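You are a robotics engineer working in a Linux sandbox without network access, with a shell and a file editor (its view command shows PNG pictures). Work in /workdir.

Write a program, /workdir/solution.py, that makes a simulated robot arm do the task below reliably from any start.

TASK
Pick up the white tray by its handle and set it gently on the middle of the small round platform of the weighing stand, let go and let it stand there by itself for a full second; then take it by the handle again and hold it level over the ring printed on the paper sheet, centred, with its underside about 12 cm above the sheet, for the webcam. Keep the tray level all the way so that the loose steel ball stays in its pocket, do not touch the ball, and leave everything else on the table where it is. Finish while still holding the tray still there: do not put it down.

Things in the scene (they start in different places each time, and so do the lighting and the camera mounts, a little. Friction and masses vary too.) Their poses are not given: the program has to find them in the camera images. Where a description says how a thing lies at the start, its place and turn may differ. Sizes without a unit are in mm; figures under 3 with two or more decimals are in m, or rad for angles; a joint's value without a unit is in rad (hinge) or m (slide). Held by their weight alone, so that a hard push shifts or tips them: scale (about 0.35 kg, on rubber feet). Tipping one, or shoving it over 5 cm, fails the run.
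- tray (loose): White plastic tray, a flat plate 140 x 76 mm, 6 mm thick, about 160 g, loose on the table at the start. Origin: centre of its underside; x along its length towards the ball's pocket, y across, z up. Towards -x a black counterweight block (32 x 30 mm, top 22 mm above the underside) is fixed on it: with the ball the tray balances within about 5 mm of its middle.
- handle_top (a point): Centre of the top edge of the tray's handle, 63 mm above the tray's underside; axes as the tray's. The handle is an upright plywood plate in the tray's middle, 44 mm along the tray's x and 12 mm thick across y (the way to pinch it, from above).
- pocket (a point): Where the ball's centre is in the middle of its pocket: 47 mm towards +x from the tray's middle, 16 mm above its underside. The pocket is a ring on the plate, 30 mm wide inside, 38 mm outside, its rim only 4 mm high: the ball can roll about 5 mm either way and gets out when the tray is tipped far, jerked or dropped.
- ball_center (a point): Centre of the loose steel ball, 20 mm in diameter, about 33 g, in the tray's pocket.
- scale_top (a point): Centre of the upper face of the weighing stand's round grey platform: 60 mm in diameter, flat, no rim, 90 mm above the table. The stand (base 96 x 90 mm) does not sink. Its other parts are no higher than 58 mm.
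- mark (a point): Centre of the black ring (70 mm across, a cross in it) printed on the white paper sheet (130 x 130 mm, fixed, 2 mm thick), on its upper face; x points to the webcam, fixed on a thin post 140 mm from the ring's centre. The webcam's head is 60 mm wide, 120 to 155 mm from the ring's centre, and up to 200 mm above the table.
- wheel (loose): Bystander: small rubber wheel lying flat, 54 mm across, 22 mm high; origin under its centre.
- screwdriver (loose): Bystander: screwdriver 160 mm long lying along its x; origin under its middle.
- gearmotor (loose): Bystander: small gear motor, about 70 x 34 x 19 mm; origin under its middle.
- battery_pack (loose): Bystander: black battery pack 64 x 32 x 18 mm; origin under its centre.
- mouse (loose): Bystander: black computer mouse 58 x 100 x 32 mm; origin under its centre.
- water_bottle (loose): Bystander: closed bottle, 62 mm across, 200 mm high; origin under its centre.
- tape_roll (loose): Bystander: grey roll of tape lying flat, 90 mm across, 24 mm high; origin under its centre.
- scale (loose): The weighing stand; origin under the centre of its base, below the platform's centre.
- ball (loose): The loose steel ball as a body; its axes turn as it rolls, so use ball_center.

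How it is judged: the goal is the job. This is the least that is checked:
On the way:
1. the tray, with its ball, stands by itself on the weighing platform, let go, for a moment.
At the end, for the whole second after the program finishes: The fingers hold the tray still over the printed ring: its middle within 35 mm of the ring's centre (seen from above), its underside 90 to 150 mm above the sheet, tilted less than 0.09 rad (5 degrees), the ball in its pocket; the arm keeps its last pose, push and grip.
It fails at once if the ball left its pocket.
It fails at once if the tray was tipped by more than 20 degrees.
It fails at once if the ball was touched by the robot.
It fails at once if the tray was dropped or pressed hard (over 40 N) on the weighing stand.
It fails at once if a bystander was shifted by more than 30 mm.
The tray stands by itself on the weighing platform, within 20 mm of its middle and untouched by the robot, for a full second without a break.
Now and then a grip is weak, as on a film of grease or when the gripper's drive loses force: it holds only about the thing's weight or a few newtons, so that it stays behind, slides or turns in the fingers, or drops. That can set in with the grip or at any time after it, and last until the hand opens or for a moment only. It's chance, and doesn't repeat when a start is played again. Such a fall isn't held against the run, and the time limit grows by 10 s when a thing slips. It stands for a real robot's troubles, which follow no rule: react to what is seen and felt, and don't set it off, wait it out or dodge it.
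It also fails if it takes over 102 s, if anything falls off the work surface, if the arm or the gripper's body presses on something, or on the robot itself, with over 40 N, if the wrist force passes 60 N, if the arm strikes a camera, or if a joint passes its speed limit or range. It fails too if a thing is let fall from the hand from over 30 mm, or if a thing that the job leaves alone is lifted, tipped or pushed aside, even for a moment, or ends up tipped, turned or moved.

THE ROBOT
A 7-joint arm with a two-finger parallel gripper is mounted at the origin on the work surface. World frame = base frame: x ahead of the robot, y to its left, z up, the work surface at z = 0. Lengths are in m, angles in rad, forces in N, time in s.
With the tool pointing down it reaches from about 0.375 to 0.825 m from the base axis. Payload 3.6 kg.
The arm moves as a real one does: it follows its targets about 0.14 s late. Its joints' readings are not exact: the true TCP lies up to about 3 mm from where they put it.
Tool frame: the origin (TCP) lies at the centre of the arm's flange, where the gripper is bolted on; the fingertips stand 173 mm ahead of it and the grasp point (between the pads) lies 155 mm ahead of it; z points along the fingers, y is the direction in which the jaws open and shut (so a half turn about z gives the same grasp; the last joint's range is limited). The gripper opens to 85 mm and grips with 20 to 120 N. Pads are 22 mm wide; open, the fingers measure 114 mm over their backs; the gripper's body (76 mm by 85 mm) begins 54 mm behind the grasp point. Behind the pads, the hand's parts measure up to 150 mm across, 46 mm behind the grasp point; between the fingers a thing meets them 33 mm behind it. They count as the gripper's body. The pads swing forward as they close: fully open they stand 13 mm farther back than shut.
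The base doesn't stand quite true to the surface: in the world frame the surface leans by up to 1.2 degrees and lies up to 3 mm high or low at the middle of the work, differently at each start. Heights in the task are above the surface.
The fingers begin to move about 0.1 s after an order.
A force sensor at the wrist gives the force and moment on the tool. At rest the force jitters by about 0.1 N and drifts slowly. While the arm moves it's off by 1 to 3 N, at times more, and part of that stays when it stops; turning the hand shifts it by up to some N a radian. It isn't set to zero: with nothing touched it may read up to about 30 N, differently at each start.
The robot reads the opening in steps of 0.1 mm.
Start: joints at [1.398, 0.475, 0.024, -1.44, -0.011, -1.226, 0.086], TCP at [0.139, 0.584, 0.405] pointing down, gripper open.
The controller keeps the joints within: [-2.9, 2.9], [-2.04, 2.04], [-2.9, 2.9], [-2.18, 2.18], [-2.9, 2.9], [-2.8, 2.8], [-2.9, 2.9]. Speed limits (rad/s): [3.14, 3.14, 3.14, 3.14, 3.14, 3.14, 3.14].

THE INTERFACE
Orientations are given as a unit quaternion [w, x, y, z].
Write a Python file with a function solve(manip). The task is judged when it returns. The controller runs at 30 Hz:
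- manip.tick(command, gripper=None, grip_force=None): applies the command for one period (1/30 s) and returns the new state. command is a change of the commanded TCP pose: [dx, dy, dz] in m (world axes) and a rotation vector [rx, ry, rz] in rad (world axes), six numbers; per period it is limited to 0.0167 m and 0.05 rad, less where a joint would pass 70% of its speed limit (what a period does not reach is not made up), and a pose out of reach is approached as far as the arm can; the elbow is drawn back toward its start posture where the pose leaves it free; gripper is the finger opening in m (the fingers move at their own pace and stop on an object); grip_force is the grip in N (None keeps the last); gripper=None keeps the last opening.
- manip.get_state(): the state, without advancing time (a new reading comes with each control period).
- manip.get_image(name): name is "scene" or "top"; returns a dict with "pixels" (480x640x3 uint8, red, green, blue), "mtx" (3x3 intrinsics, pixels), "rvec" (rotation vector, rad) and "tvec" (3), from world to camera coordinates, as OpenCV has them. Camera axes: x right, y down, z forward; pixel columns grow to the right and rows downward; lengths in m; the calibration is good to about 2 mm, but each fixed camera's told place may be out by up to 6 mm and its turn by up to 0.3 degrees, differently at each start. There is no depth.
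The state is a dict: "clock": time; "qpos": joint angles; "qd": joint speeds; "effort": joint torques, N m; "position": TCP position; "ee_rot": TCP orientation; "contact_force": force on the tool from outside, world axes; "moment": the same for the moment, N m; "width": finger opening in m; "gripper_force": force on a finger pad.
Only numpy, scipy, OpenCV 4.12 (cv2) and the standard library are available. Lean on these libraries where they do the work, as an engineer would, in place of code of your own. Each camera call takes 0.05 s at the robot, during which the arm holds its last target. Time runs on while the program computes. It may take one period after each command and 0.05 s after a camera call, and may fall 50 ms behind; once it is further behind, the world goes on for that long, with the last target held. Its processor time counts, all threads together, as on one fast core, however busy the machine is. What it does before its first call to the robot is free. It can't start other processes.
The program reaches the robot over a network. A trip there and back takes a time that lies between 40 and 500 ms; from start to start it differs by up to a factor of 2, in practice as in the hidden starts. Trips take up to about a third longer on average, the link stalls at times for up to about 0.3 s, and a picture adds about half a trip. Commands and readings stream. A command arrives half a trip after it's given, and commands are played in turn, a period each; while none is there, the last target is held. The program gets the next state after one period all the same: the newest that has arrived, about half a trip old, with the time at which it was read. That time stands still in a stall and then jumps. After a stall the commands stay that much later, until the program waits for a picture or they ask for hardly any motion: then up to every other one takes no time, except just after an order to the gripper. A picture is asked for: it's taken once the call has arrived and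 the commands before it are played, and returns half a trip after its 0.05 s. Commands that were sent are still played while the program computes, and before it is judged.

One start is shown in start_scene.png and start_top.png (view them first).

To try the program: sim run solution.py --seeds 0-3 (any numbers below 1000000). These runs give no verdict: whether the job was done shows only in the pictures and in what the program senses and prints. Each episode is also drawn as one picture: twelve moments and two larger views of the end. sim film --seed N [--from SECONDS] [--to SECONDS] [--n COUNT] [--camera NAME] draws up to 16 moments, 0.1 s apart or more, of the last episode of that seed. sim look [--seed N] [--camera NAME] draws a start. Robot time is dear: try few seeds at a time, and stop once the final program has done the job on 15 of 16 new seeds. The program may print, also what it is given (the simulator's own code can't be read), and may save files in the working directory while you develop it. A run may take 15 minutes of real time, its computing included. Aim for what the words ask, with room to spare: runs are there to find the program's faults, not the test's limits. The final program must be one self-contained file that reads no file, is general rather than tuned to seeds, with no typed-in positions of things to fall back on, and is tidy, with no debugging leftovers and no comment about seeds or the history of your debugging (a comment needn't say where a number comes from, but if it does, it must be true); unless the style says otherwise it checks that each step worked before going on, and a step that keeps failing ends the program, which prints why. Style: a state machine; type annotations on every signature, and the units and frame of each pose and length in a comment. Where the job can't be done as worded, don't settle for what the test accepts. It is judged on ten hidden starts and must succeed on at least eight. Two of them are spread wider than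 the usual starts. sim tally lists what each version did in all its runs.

View /workdir/start_scene.png

View /workdir/start_top.png

```bash
cd /workdir; ls -la; sim --help; sim run --help; sim look --help; sim film --help; python3 -V; nproc
```

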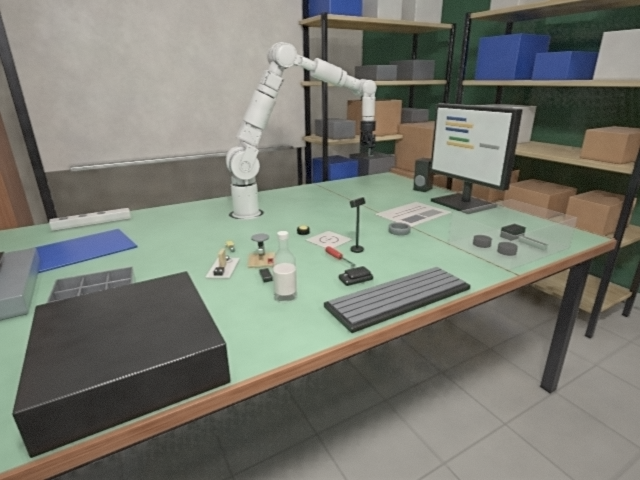

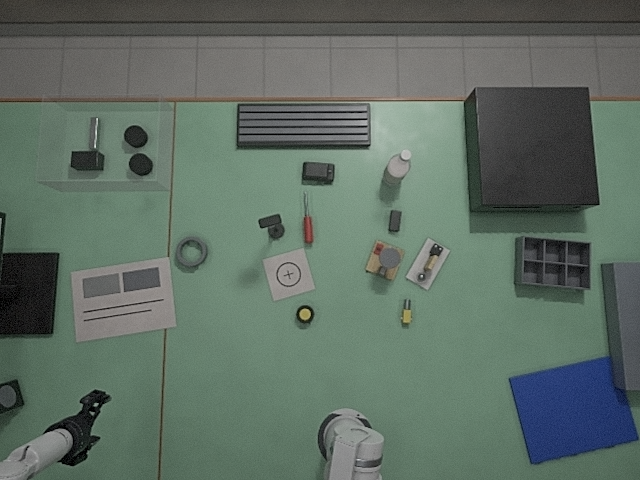

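```text
total 848
drwxr-xr-x  3 agent agent   4096 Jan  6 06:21 .
drwxr-xr-x 23 root  root    4096 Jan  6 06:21 ..
drwxr-xr-x  2 agent agent   4096 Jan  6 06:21 pics
-rw-r--r--  1 agent agent 405774 Jan  1  1970 start_scene.png
-rw-r--r--  1 agent agent 444300 Jan  1  1970 start_top.png
usage: sim [-h] {run,look,film,tally} ...

positional arguments:
  {run,look,film,tally}

options:
  -h, --help            show this help message and exit
usage: sim run [-h] [--seeds SEEDS] [--film] program

positional arguments:
  program

options:
  -h, --help     show this help message and exit
  --seeds SEEDS
  --film
usage: sim look [-h] [--seed SEED] [--camera CAMERA]

options:
  -h, --help       show this help message and exit
  --seed SEED
  --camera CAMERA
usage: sim film [-h] [--seed SEED] [--from START] [--to STOP] [--n N]
                [--camera CAMERA]

options:
  -h, --help       show this help message and exit
  --seed SEED
  --from START
  --to STOP
  --n N
  --camera CAMERA
Python 3.13.15
4
```

```bash
cd /workdir; mkdir -p data; cat > cap.py <<'E'
import numpy as np, pickle, os, time
def solve(manip):
    s=manip.get_state()
    print(s)
    d={'state':s,'top':[],'scene':[]}
    for i in range(4):
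        for n in ('top','scene'):
            d[n].append(manip.get_image(n))
        print(manip.tick([0]*6)['clock'])
    for n in ('top','scene'):
        print({k:v for k,v in d[n][0].items() if k!='pixels'})
    k=len(os.listdir('data'))
    pickle.dump(d,open('data/c%d_%d.pkl'%(k,os.getpid()),'wb'))
E
sim run cap.py --seeds 0-1; ls data pics; sim look --seed 2 --camera top; sim tally
```

```text
seed 0: ran (3.96 s)
  peaks (forces smoothed over 0.04 s; joint_speed as a share of its limit): {'wrist_N': 0.17, 'joint_speed': 0.0}
  printed:
    {'clock': 0.0, 'qpos': array([ 1.39657446,  0.47923909,  0.02642073, -1.44372918, -0.01135317,
           -1.22398726,  0.0843726 ]), 'qd': array([-7.38315116e-04, -1.20298450e-03, -9.81615749e-04,  3.81255187e-04,
            6.29540286e-04,  1.46753276e-03,  9.65429389e-05]), 'effort': array([-6.24617224e-02, -3.71962857e+01, -2.48336134e+00,  1.35041667e+01,
           -1.77383587e+00,  4.43377781e-02,  2.15707401e-02]), 'position': array([0.13839796, 0.58392557, 0.40100618]), 'ee_rot': array([ 0.00122174,  0.78382673,  0.62097369, -0.00241472]), 'contact_force': array([  6.08706841,  11.7998448 , -19.77115032]), 'moment': array([ 0.30952854, -0.37619992, -0.13038182]), 'gripper_force': 0.0, 'width': 0.085455}
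    0.5917
    1.2167
    1.875
    2.4917
    {'mtx': array([[410.85641802,   0.        , 318.10789541],
           [  0.        , 410.85641802, 239.79863919],
           [  0.        ,   0.        ,   1.        ]]), 'rvec': array([ 2.14221922, -2.15926111,  0.12941367]), 'tvec': array([0.08049303, 0.57812873, 1.14985084])}
    {'mtx': array([[386.36413778,   0.        , 324.08705894],
           [  0.        , 386.36413778, 232.65166958],
           [  0.        ,   0.        ,   1.        ]]), 'rvec': array([ 1.73693272,  1.02170607, -0.67351377]), 'tvec': array([-0.35761772, -0.09469593,  1.76089885])}
seed 1: ran (4.0 s)
  peaks (forces smoothed over 0.04 s; joint_speed as a share of its limit): {'wrist_N': 0.54, 'joint_speed': 0.0}
  printed:
    {'clock': 0.0, 'qpos': array([ 1.40155558,  0.47554699,  0.02637624, -1.44383649, -0.00829519,
           -1.22648834,  0.08667664]), 'qd': array([-8.54030038e-03, -7.56314621e-04,  1.98263240e-03,  5.85829736e-04,
            6.90028919e-04,  2.31516189e-04,  1.07890511e-07]), 'effort': array([-9.63577325e-01, -4.80238579e+01, -2.31297114e+00,  1.37741892e+01,
           -1.17462906e+00,  1.46084956e-01,  2.12522248e-02]), 'position': array([0.13493939, 0.58365563, 0.4030209 ]), 'ee_rot': array([-1.41859115e-04,  7.83327599e-01,  6.21602015e-01, -2.96428141e-03]), 'contact_force': array([  1.78495773, -11.17748174,  -5.09632517]), 'moment': array([-0.12937941,  0.02844002, -0.11760966]), 'gripper_force': 0.0, 'width': 0.085455}
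    0.575
    1.2333
    1.8833
    2.525
    {'mtx': array([[410.85641802,   0.        , 318.10789541],
           [  0.        , 410.85641802, 239.79863919],
           [  0.        ,   0.        ,   1.        ]]), 'rvec': array([ 2.13630804, -2.17985884,  0.13067058]), 'tvec': array([0.10280236, 0.57366965, 1.17489618])}
    {'mtx': array([[386.36413778,   0.        , 324.08705894],
           [  0.        , 386.36413778, 232.65166958],
           [  0.        ,   0.        ,   1.        ]]), 'rvec': array([ 1.72152607,  0.98225544, -0.68887491]), 'tvec': array([-0.37131496, -0.08262868,  1.75762479])}
seed 0 drawn, picture: /workdir/pics/film_2_0.png
seed 1 drawn, picture: /workdir/pics/film_2_1.png
2 run
data:
c0_859.pkl
c1_860.pkl

pics:
film_2_0.png
film_2_1.png
picture: /workdir/pics/look_1.png
version 1, cap.py: 2 runs, on seeds 0-1; peak wrist force 0 N, highest fall 0 mm, largest shift of a thing to be left alone 0 mm
The program as it stands hasn't run.
```

```bash
cd /workdir; for s in 3 4 5 6 7 8 9; do sim look --seed $s --camera top; done; for s in 2 3; do sim look --seed $s --camera scene; done; cat > v.py <<'E'
import pickle,glob,cv2,numpy as np
rows=[]
for f in sorted(glob.glob('data/c*.pkl')):
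    d=pickle.load(open(f,'rb'))
    t=np.mean([x['pixels'] for x in d['top']],0).astype(np.uint8)
    s=np.mean([x['pixels'] for x in d['scene']],0).astype(np.uint8)
    print(np.std([x['pixels'] for x in d['top']],0,ddof=1).mean(),np.std([x['pixels'] for x in d['scene']],0,ddof=1).mean())
    for n in('top','scene'):
        R=cv2.Rodrigues(d[n][0]['rvec'])[0];print(-R.T@d[n][0]['tvec'])
    rows.append(np.hstack([cv2.resize(t[170:350,230:480],None,fx=4,fy=4,interpolation=cv2.INTER_CUBIC),cv2.resize(s[160:340,170:420],None,fx=4,fy=4,interpolation=cv2.INTER_CUBIC)]))
cv2.imwrite('o.png',np.vstack(rows)[...,::-1])
E
python3 v.py; python3 -c "
import cv2;print(cv2.imread('pics/look_1.png').shape)"
```

View /workdir/o.png

View /workdir/pics/film_2_0.png

```text
picture: /workdir/pics/look_2.png
picture: /workdir/pics/look_3.png
picture: /workdir/pics/look_4.png
picture: /workdir/pics/look_5.png
picture: /workdir/pics/look_6.png
picture: /workdir/pics/look_7.png
picture: /workdir/pics/look_8.png
picture: /workdir/pics/look_9.png
picture: /workdir/pics/look_10.png
2.601216222733227 1.409320793516717
[0.42612721 0.06624512 1.21527613]
[ 1.62434775 -0.5201104   0.57323824]
2.567054744593537 1.4964434719899247
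[0.42866146 0.09170084 1.23607708]
[ 1.63571526 -0.53452225  0.52217694]
(480, 640, 3)
```

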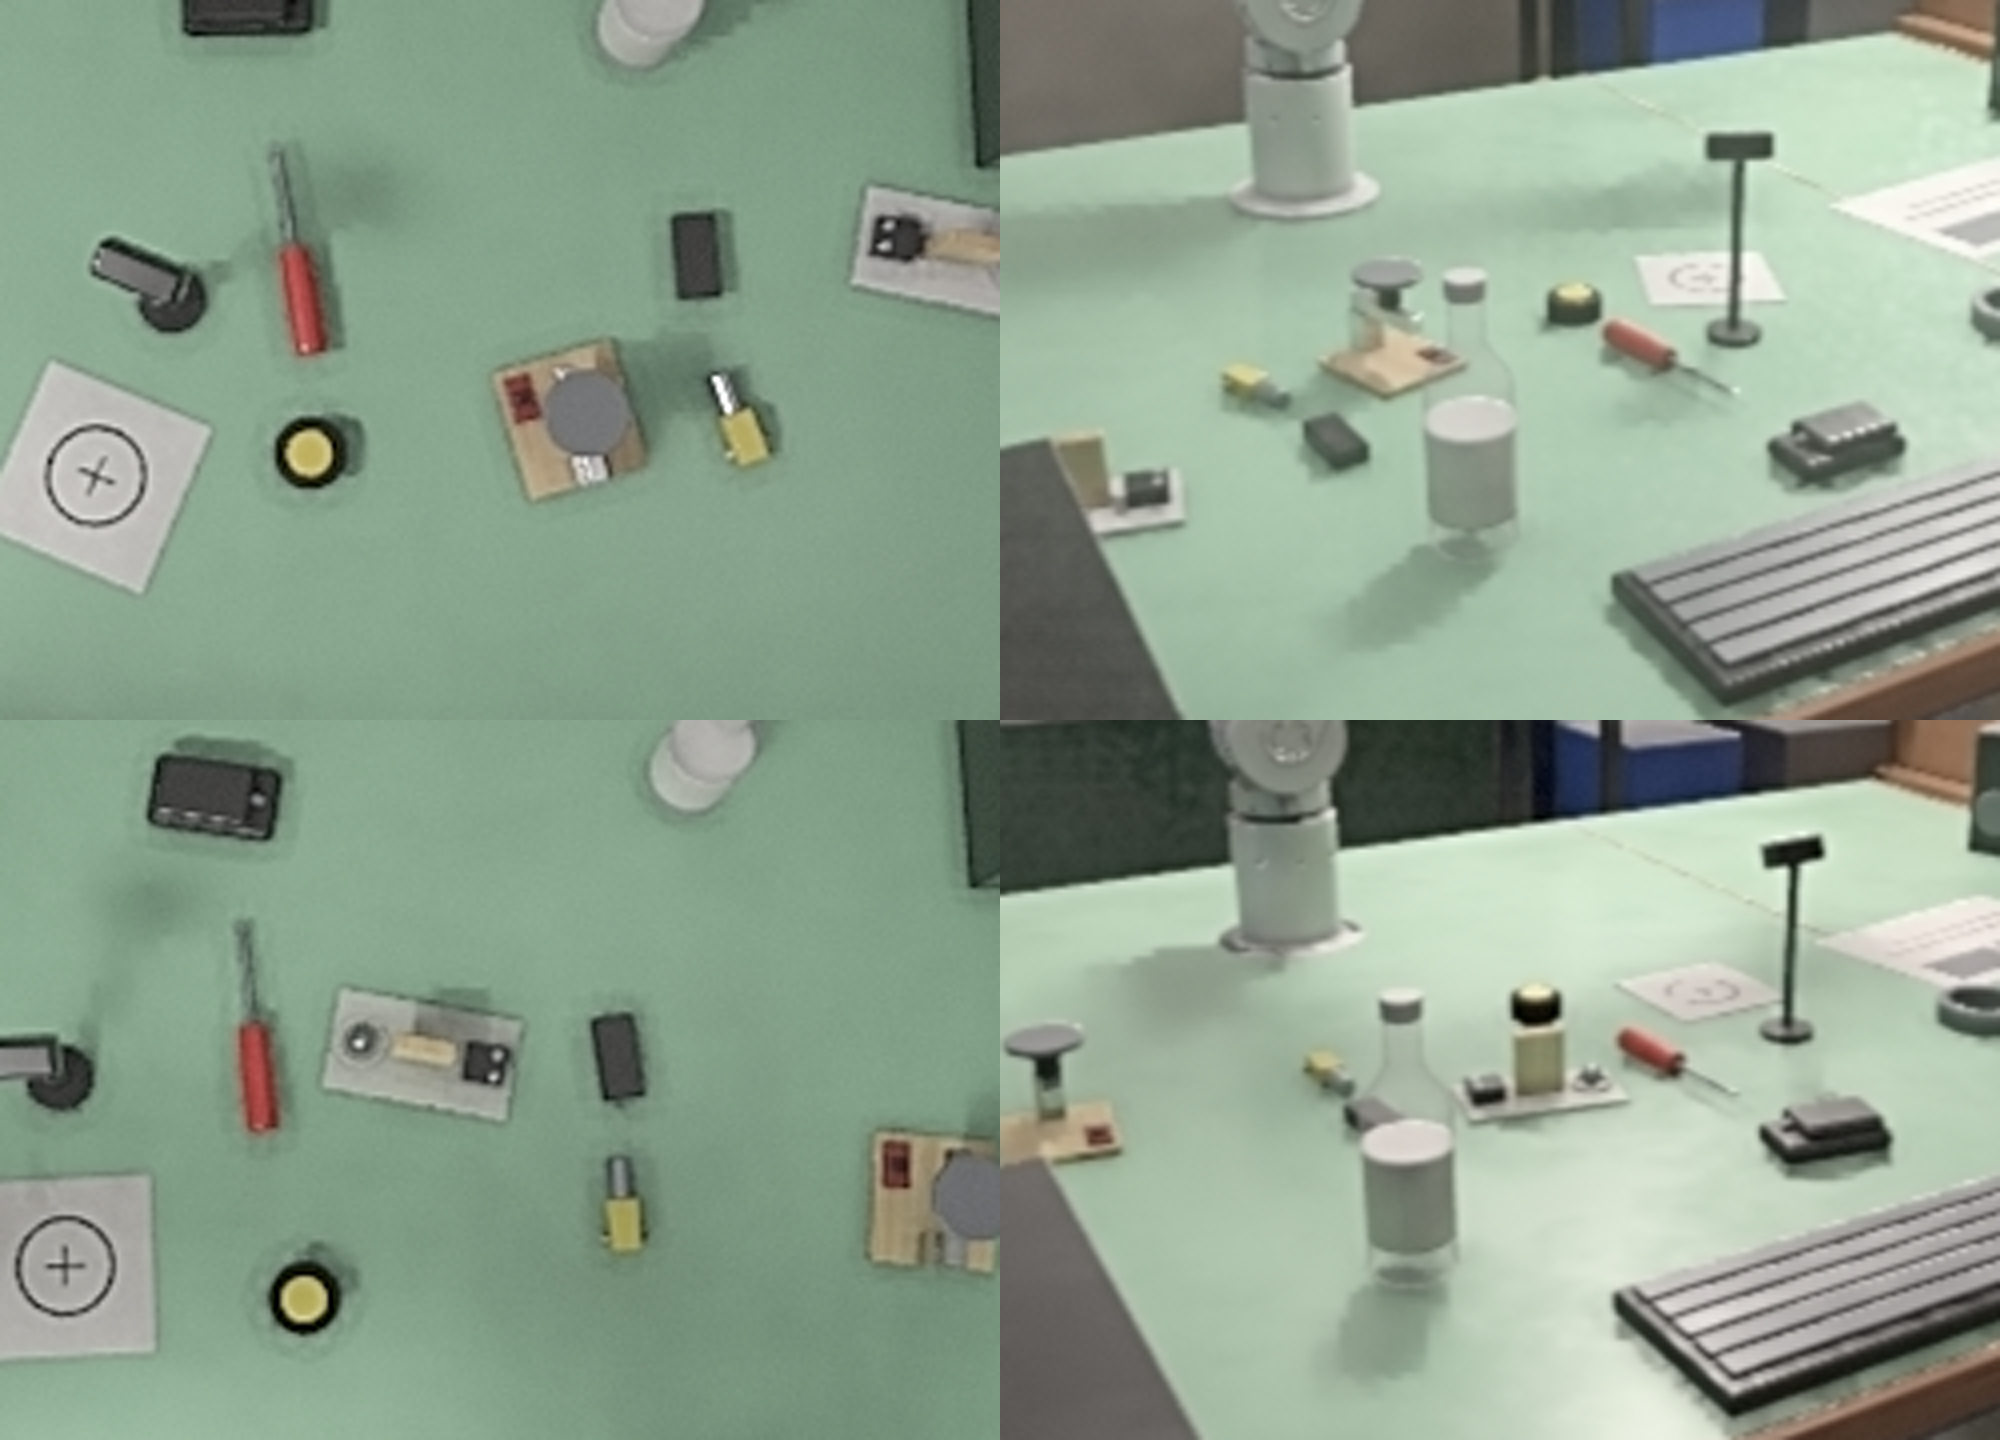

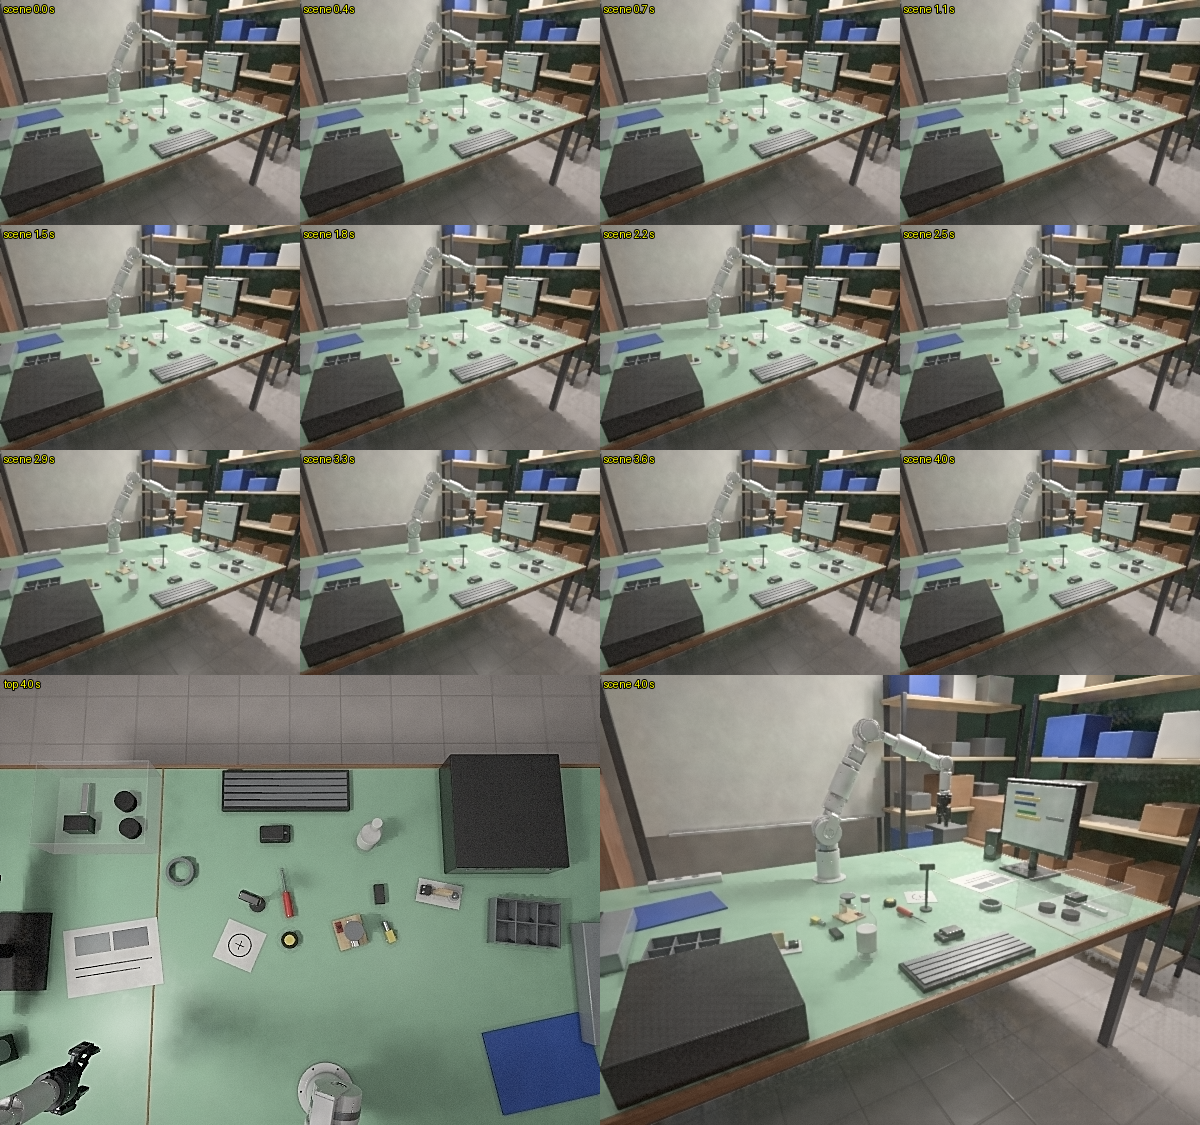

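```bash
cd /workdir; for s in 10 11 12 13 14 15 16 17 18 19 20 21 22 23 24 25; do sim look --seed $s --camera top >/dev/null; done; python3 -c "
import cv2,numpy as np
ids=list(range(1,9))+list(range(11,27))
ims=[cv2.resize(cv2.imread('pics/look_%d.png'%i)[130:370,190:530],None,fx=1.45,fy=1.45,interpolation=cv2.INTER_CUBIC) for i in ids]
cv2.imwrite('o.png',np.vstack([np.hstack(ims[i:i+4]) for i in range(0,24,4)]))"
```

View /workdir/o.png

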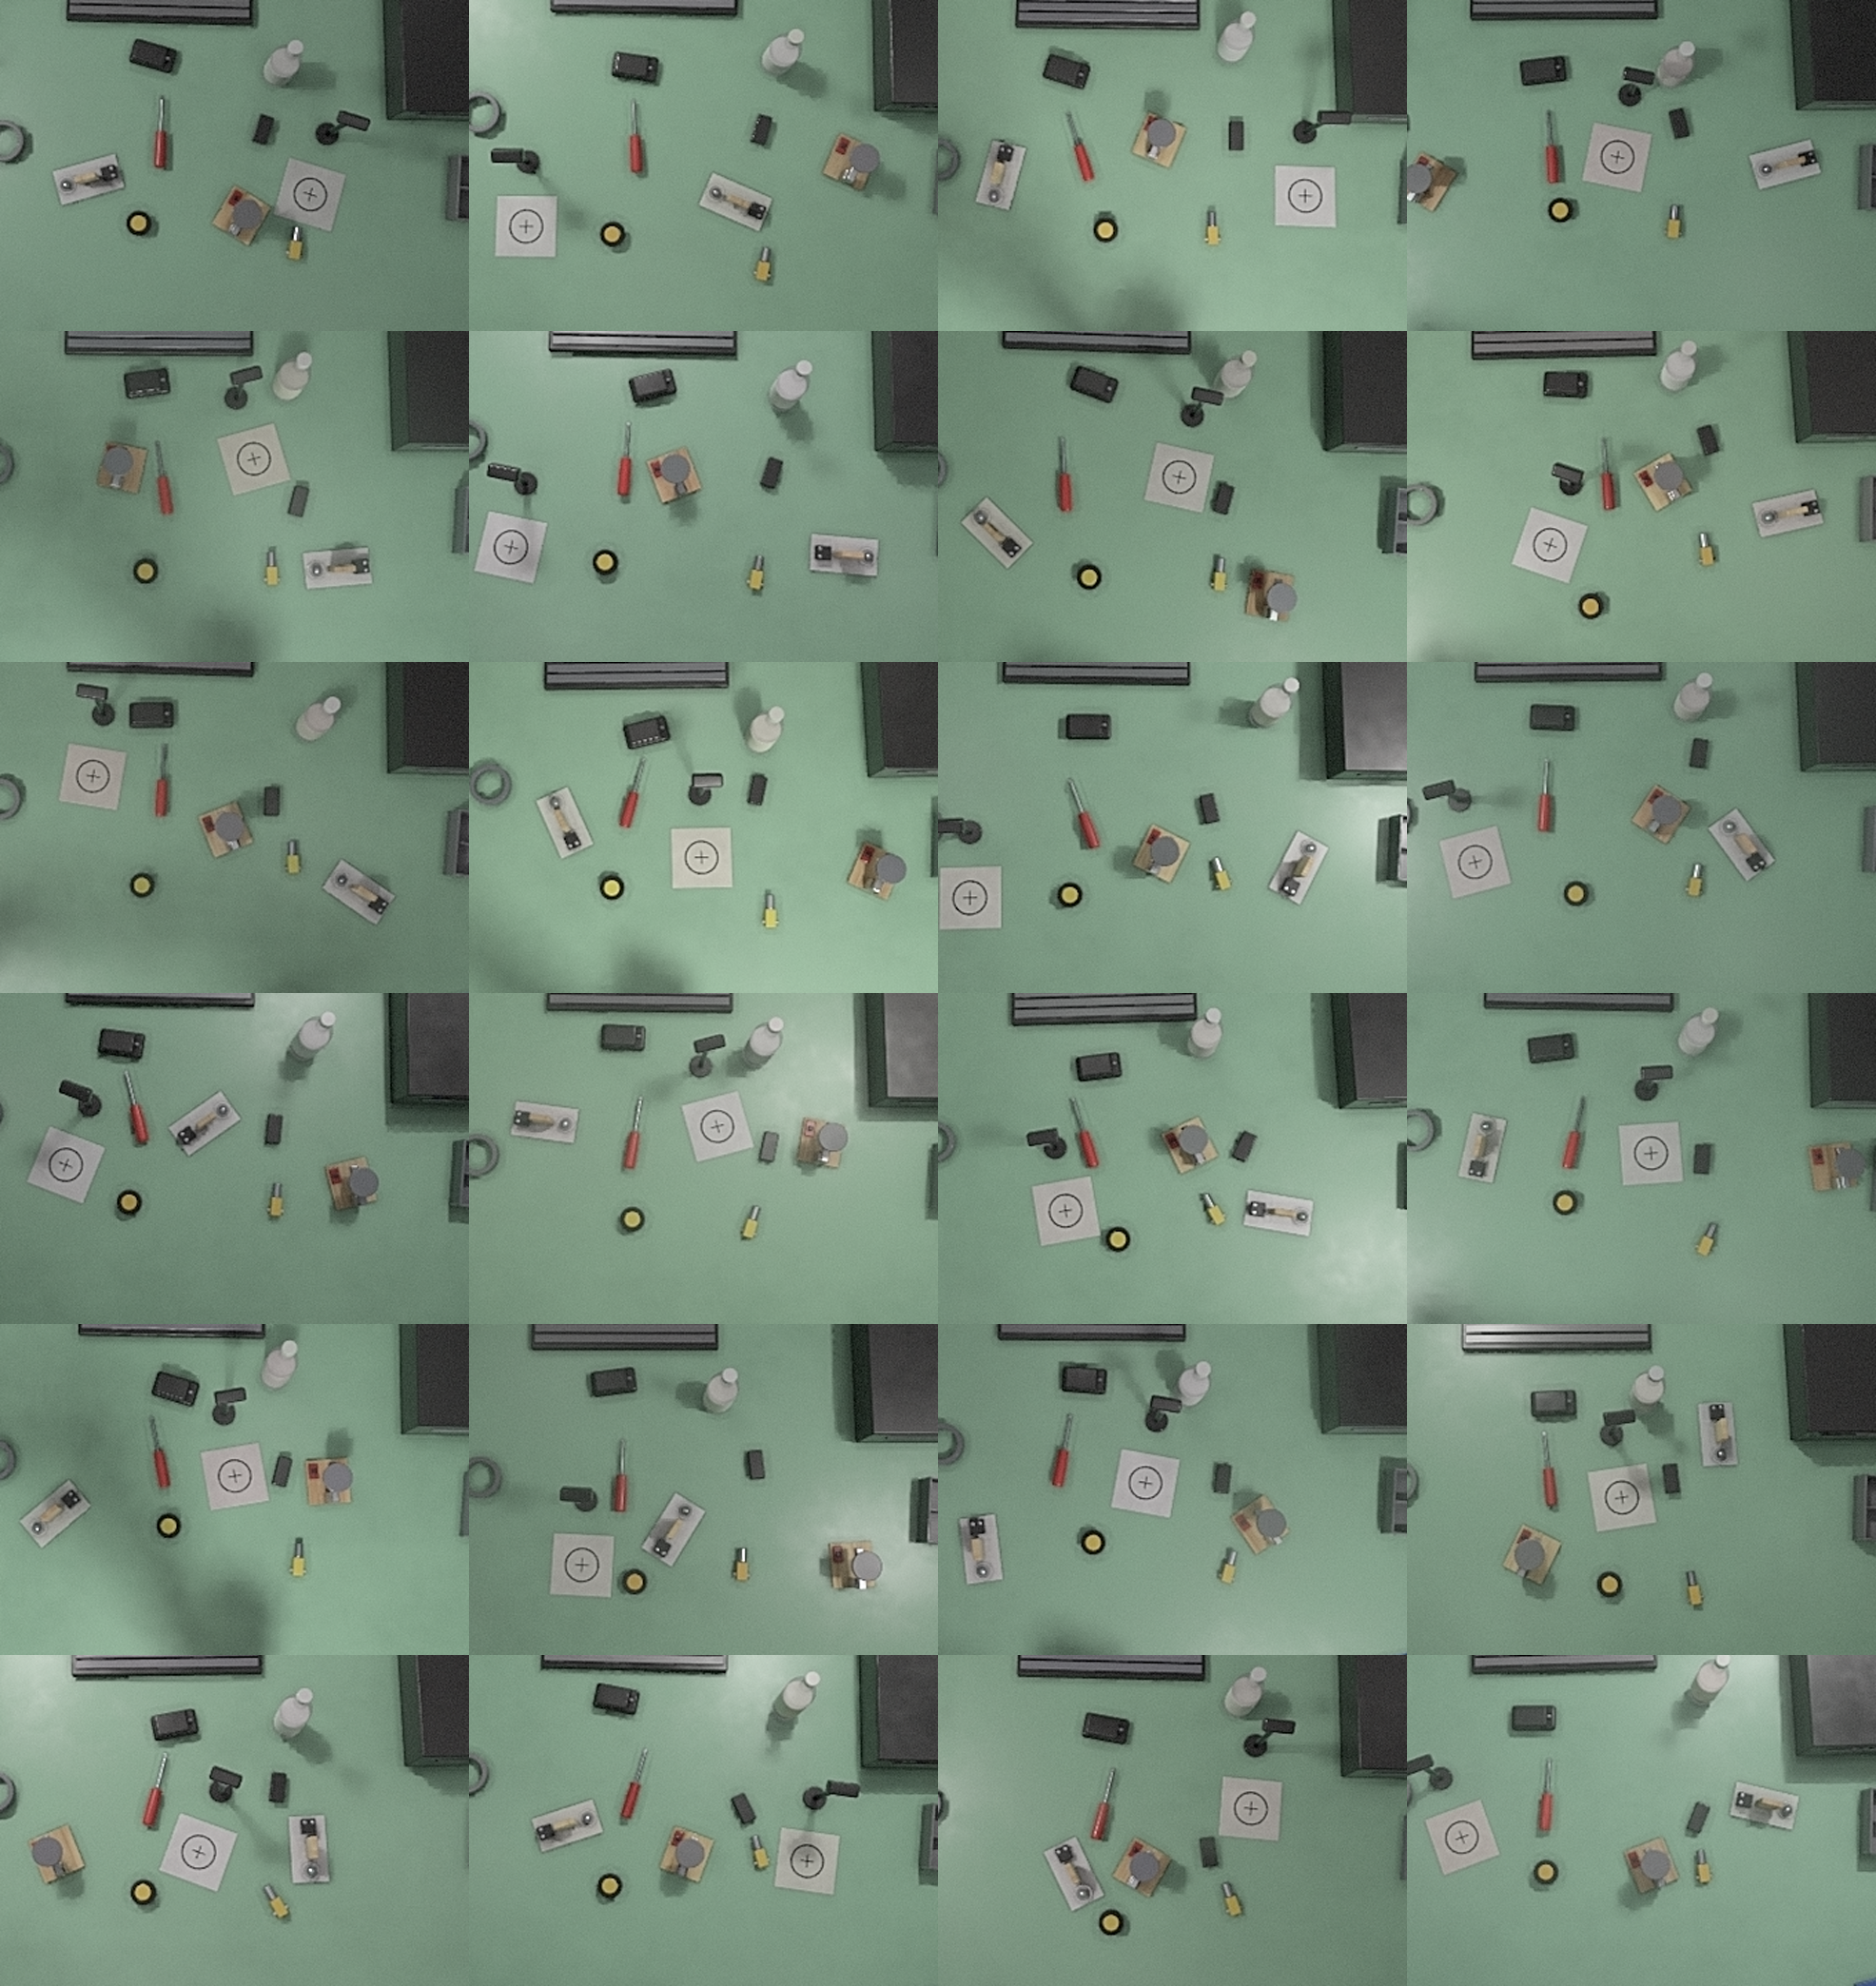

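```bash
cd /workdir; cat > cap2.py <<'E'
import numpy as np, pickle, os
from scipy.spatial.transform import Rotation as Ro
def solve(manip):
    s=manip.get_state(); log=[]; pics=[]
    P=[s['position'].copy(),Ro.from_quat(s['ee_rot'],scalar_first=True)]
    def tick(c,g=None):
        s=manip.tick(c,gripper=g); log.append((s,P[0].copy(),P[1].as_quat())); return s
    def move(p,R,T):
        p0,R0=P; rv=(R*R0.inv()).as_rotvec(); n=int(T*30); u0=0
        for i in range(1,n+1):
            t=i/n;u=t**3*(10-15*t+6*t*t)
            P[0]=p0+u*(p-p0);P[1]=Ro.from_rotvec(u*rv)*R0
            tick(np.r_[(u-u0)*(p-p0),(u-u0)*rv]);u0=u
    def wait(T,g=None):
        for i in range(int(T*30)): s=tick(np.zeros(6),g)
        return s
    def snap():
        a,b=manip.get_image('top'),manip.get_image('scene'); s=wait(.04)
        pics.append((a,b,s)); print(s['clock'],s['width'],s['position'],s['position']-P[0],(Ro.from_quat(s['ee_rot'],scalar_first=True)*P[1].inv()).as_rotvec(),s['qpos'].round(2),s['contact_force'].round(2),s['moment'].round(3))
    snap()
    down=lambda y:Ro.from_euler('z',y)*Ro.from_euler('x',np.pi)
    def tip(p,R): return np.array(p)-R.apply([0,0,.173]),R
    move(*tip([.42,.25,.25],down(.5)),2.5); wait(.7); snap(); wait(1.2,0.); snap()
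    R=Ro.from_euler('y',-.7)*down(0)
    move(*tip([.46,0.,.15],R),2.5); wait(.7); snap(); wait(1.2,0.085); snap()
    R=Ro.from_euler('x',.6)*down(0)
    move(*tip([.42,0.15,.15],R),2.5); wait(.7); snap(); wait(1.2,0.0); snap()
    move(*tip([.42,-.25,.15],down(-.5)),3); wait(.7); snap(); wait(1.2,0.04); snap()
    pickle.dump((log,pics),open('data/h.pkl','wb'))
E
sim run cap2.py --seeds 3; cat > v.py <<'E'
import pickle,cv2,numpy as np
from scipy.spatial.transform import Rotation as Ro
log,pics=pickle.load(open('data/h.pkl','rb'))
out=[]
for a,b,s in pics[1:]:
    R=Ro.from_quat(s['ee_rot'],scalar_first=True); p=s['position']+R.apply([0,0,.173])
    for im in(a,b):
        u=cv2.projectPoints(p[None],im['rvec'],im['tvec'],im['mtx'],None)[0].ravel()
        c=cv2.resize(cv2.getRectSubPix(im['pixels'],(96,96),tuple(u.round())),None,fx=5,fy=5,interpolation=cv2.INTER_CUBIC)
        cv2.circle(c,tuple((240+5*(u-u.round())).astype(int)),2,(255,0,0),-1);out.append(c)
cv2.imwrite('o.png',np.vstack([np.hstack(out[i:i+4]) for i in range(0,16,4)])[...,::-1])
E
python3 v.py; python3 -c "import matplotlib"
```

View /workdir/o.png

```text
seed 3: ran (26.14 s)
  peaks (forces smoothed over 0.04 s; joint_speed as a share of its limit): {'wrist_N': 0.98, 'joint_speed': 0.69}
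  printed:
    0.625 0.085455 [0.13938369 0.5829855  0.40304387] [ 7.61838898e-05 -3.04428793e-05  3.13986598e-05] [ 3.43272813e-05 -4.66529654e-05 -1.23280006e-04] [ 1.39  0.48  0.03 -1.44 -0.01 -1.22  0.08] [ 5.67 -0.03  0.49] [-0.005 -0.101 -0.042]
    4.5417 0.085455 [0.41969742 0.25066526 0.42467986] [-0.00030258  0.00066526  0.00167986] [-0.00304521 -0.00364837  0.00048549] [ 0.8   0.29 -0.21 -1.68  0.06 -1.18  0.07] [ 5.78 -0.55  0.28] [-0.01  -0.092 -0.02 ]
    6.5333 0.0 [0.41969834 0.2506687  0.42465314] [-0.00030166  0.0006687   0.00165314] [-0.0029822  -0.00374363  0.00049227] [ 0.76  0.28 -0.16 -1.69  0.04 -1.17  0.09] [ 5.84 -0.7   0.54] [-0.014 -0.096 -0.02 ]
    10.4833 0.0 [0.35444903 0.01696719 0.29325368] [0.00589869 0.01696719 0.01093598] [-0.01177541  0.05277078  0.0299272 ] [ 1.06  0.76 -1.4  -2.18  1.67 -0.74 -1.4 ] [ 5.59 -1.32  0.68] [-0.021  0.352 -0.011]
    12.4083 0.08505 [0.35445568 0.01696823 0.29325681] [0.00590534 0.01696823 0.01093911] [-0.01174964  0.05273134  0.02989811] [ 1.06  0.76 -1.4  -2.18  1.67 -0.74 -1.4 ] [ 5.87 -1.44  0.65] [-0.027  0.338 -0.006]
    16.35 0.08505 [0.425929   0.06936019 0.30369525] [0.005929   0.01704334 0.01091219] [0.01016187 0.0262775  0.05504357] [ 0.47  0.49 -0.58 -1.86  0.95 -1.21 -0.64] [ 6.32 -1.17 -0.03] [-0.393 -0.121 -0.055]
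    18.2583 0.0 [0.42591921 0.06934562 0.30371294] [0.00591921 0.01702877 0.01092988] [0.0102172  0.02624235 0.05502631] [ 0.31  0.41 -0.35 -1.9   0.85 -1.12 -0.56] [ 6.04 -1.12  0.03] [-0.404 -0.119 -0.052]
    22.7 0.0 [ 0.42590794 -0.23303545  0.33394767] [0.00590794 0.01696455 0.01094767] [0.03423582 0.04131321 0.03049859] [-0.19  0.42 -0.3  -1.78  0.15 -1.02 -0.08] [ 5.62 -1.45  0.24] [-0.048 -0.119  0.021]
    24.6333 0.03996 [ 0.42592678 -0.23298251  0.33394753] [0.00592678 0.01701749 0.01094753] [0.03424123 0.04132199 0.03060936] [-0.25  0.4  -0.22 -1.79  0.11 -1.02 -0.04] [ 5.71 -1.55  0.08] [-0.046 -0.121  0.015]
seed 3 drawn, picture: /workdir/pics/film_3_3.png
1 run
Traceback (most recent call last):
  File "<string>", line 1, in <module>
    import matplotlib
ModuleNotFoundError: No module named 'matplotlib'
```

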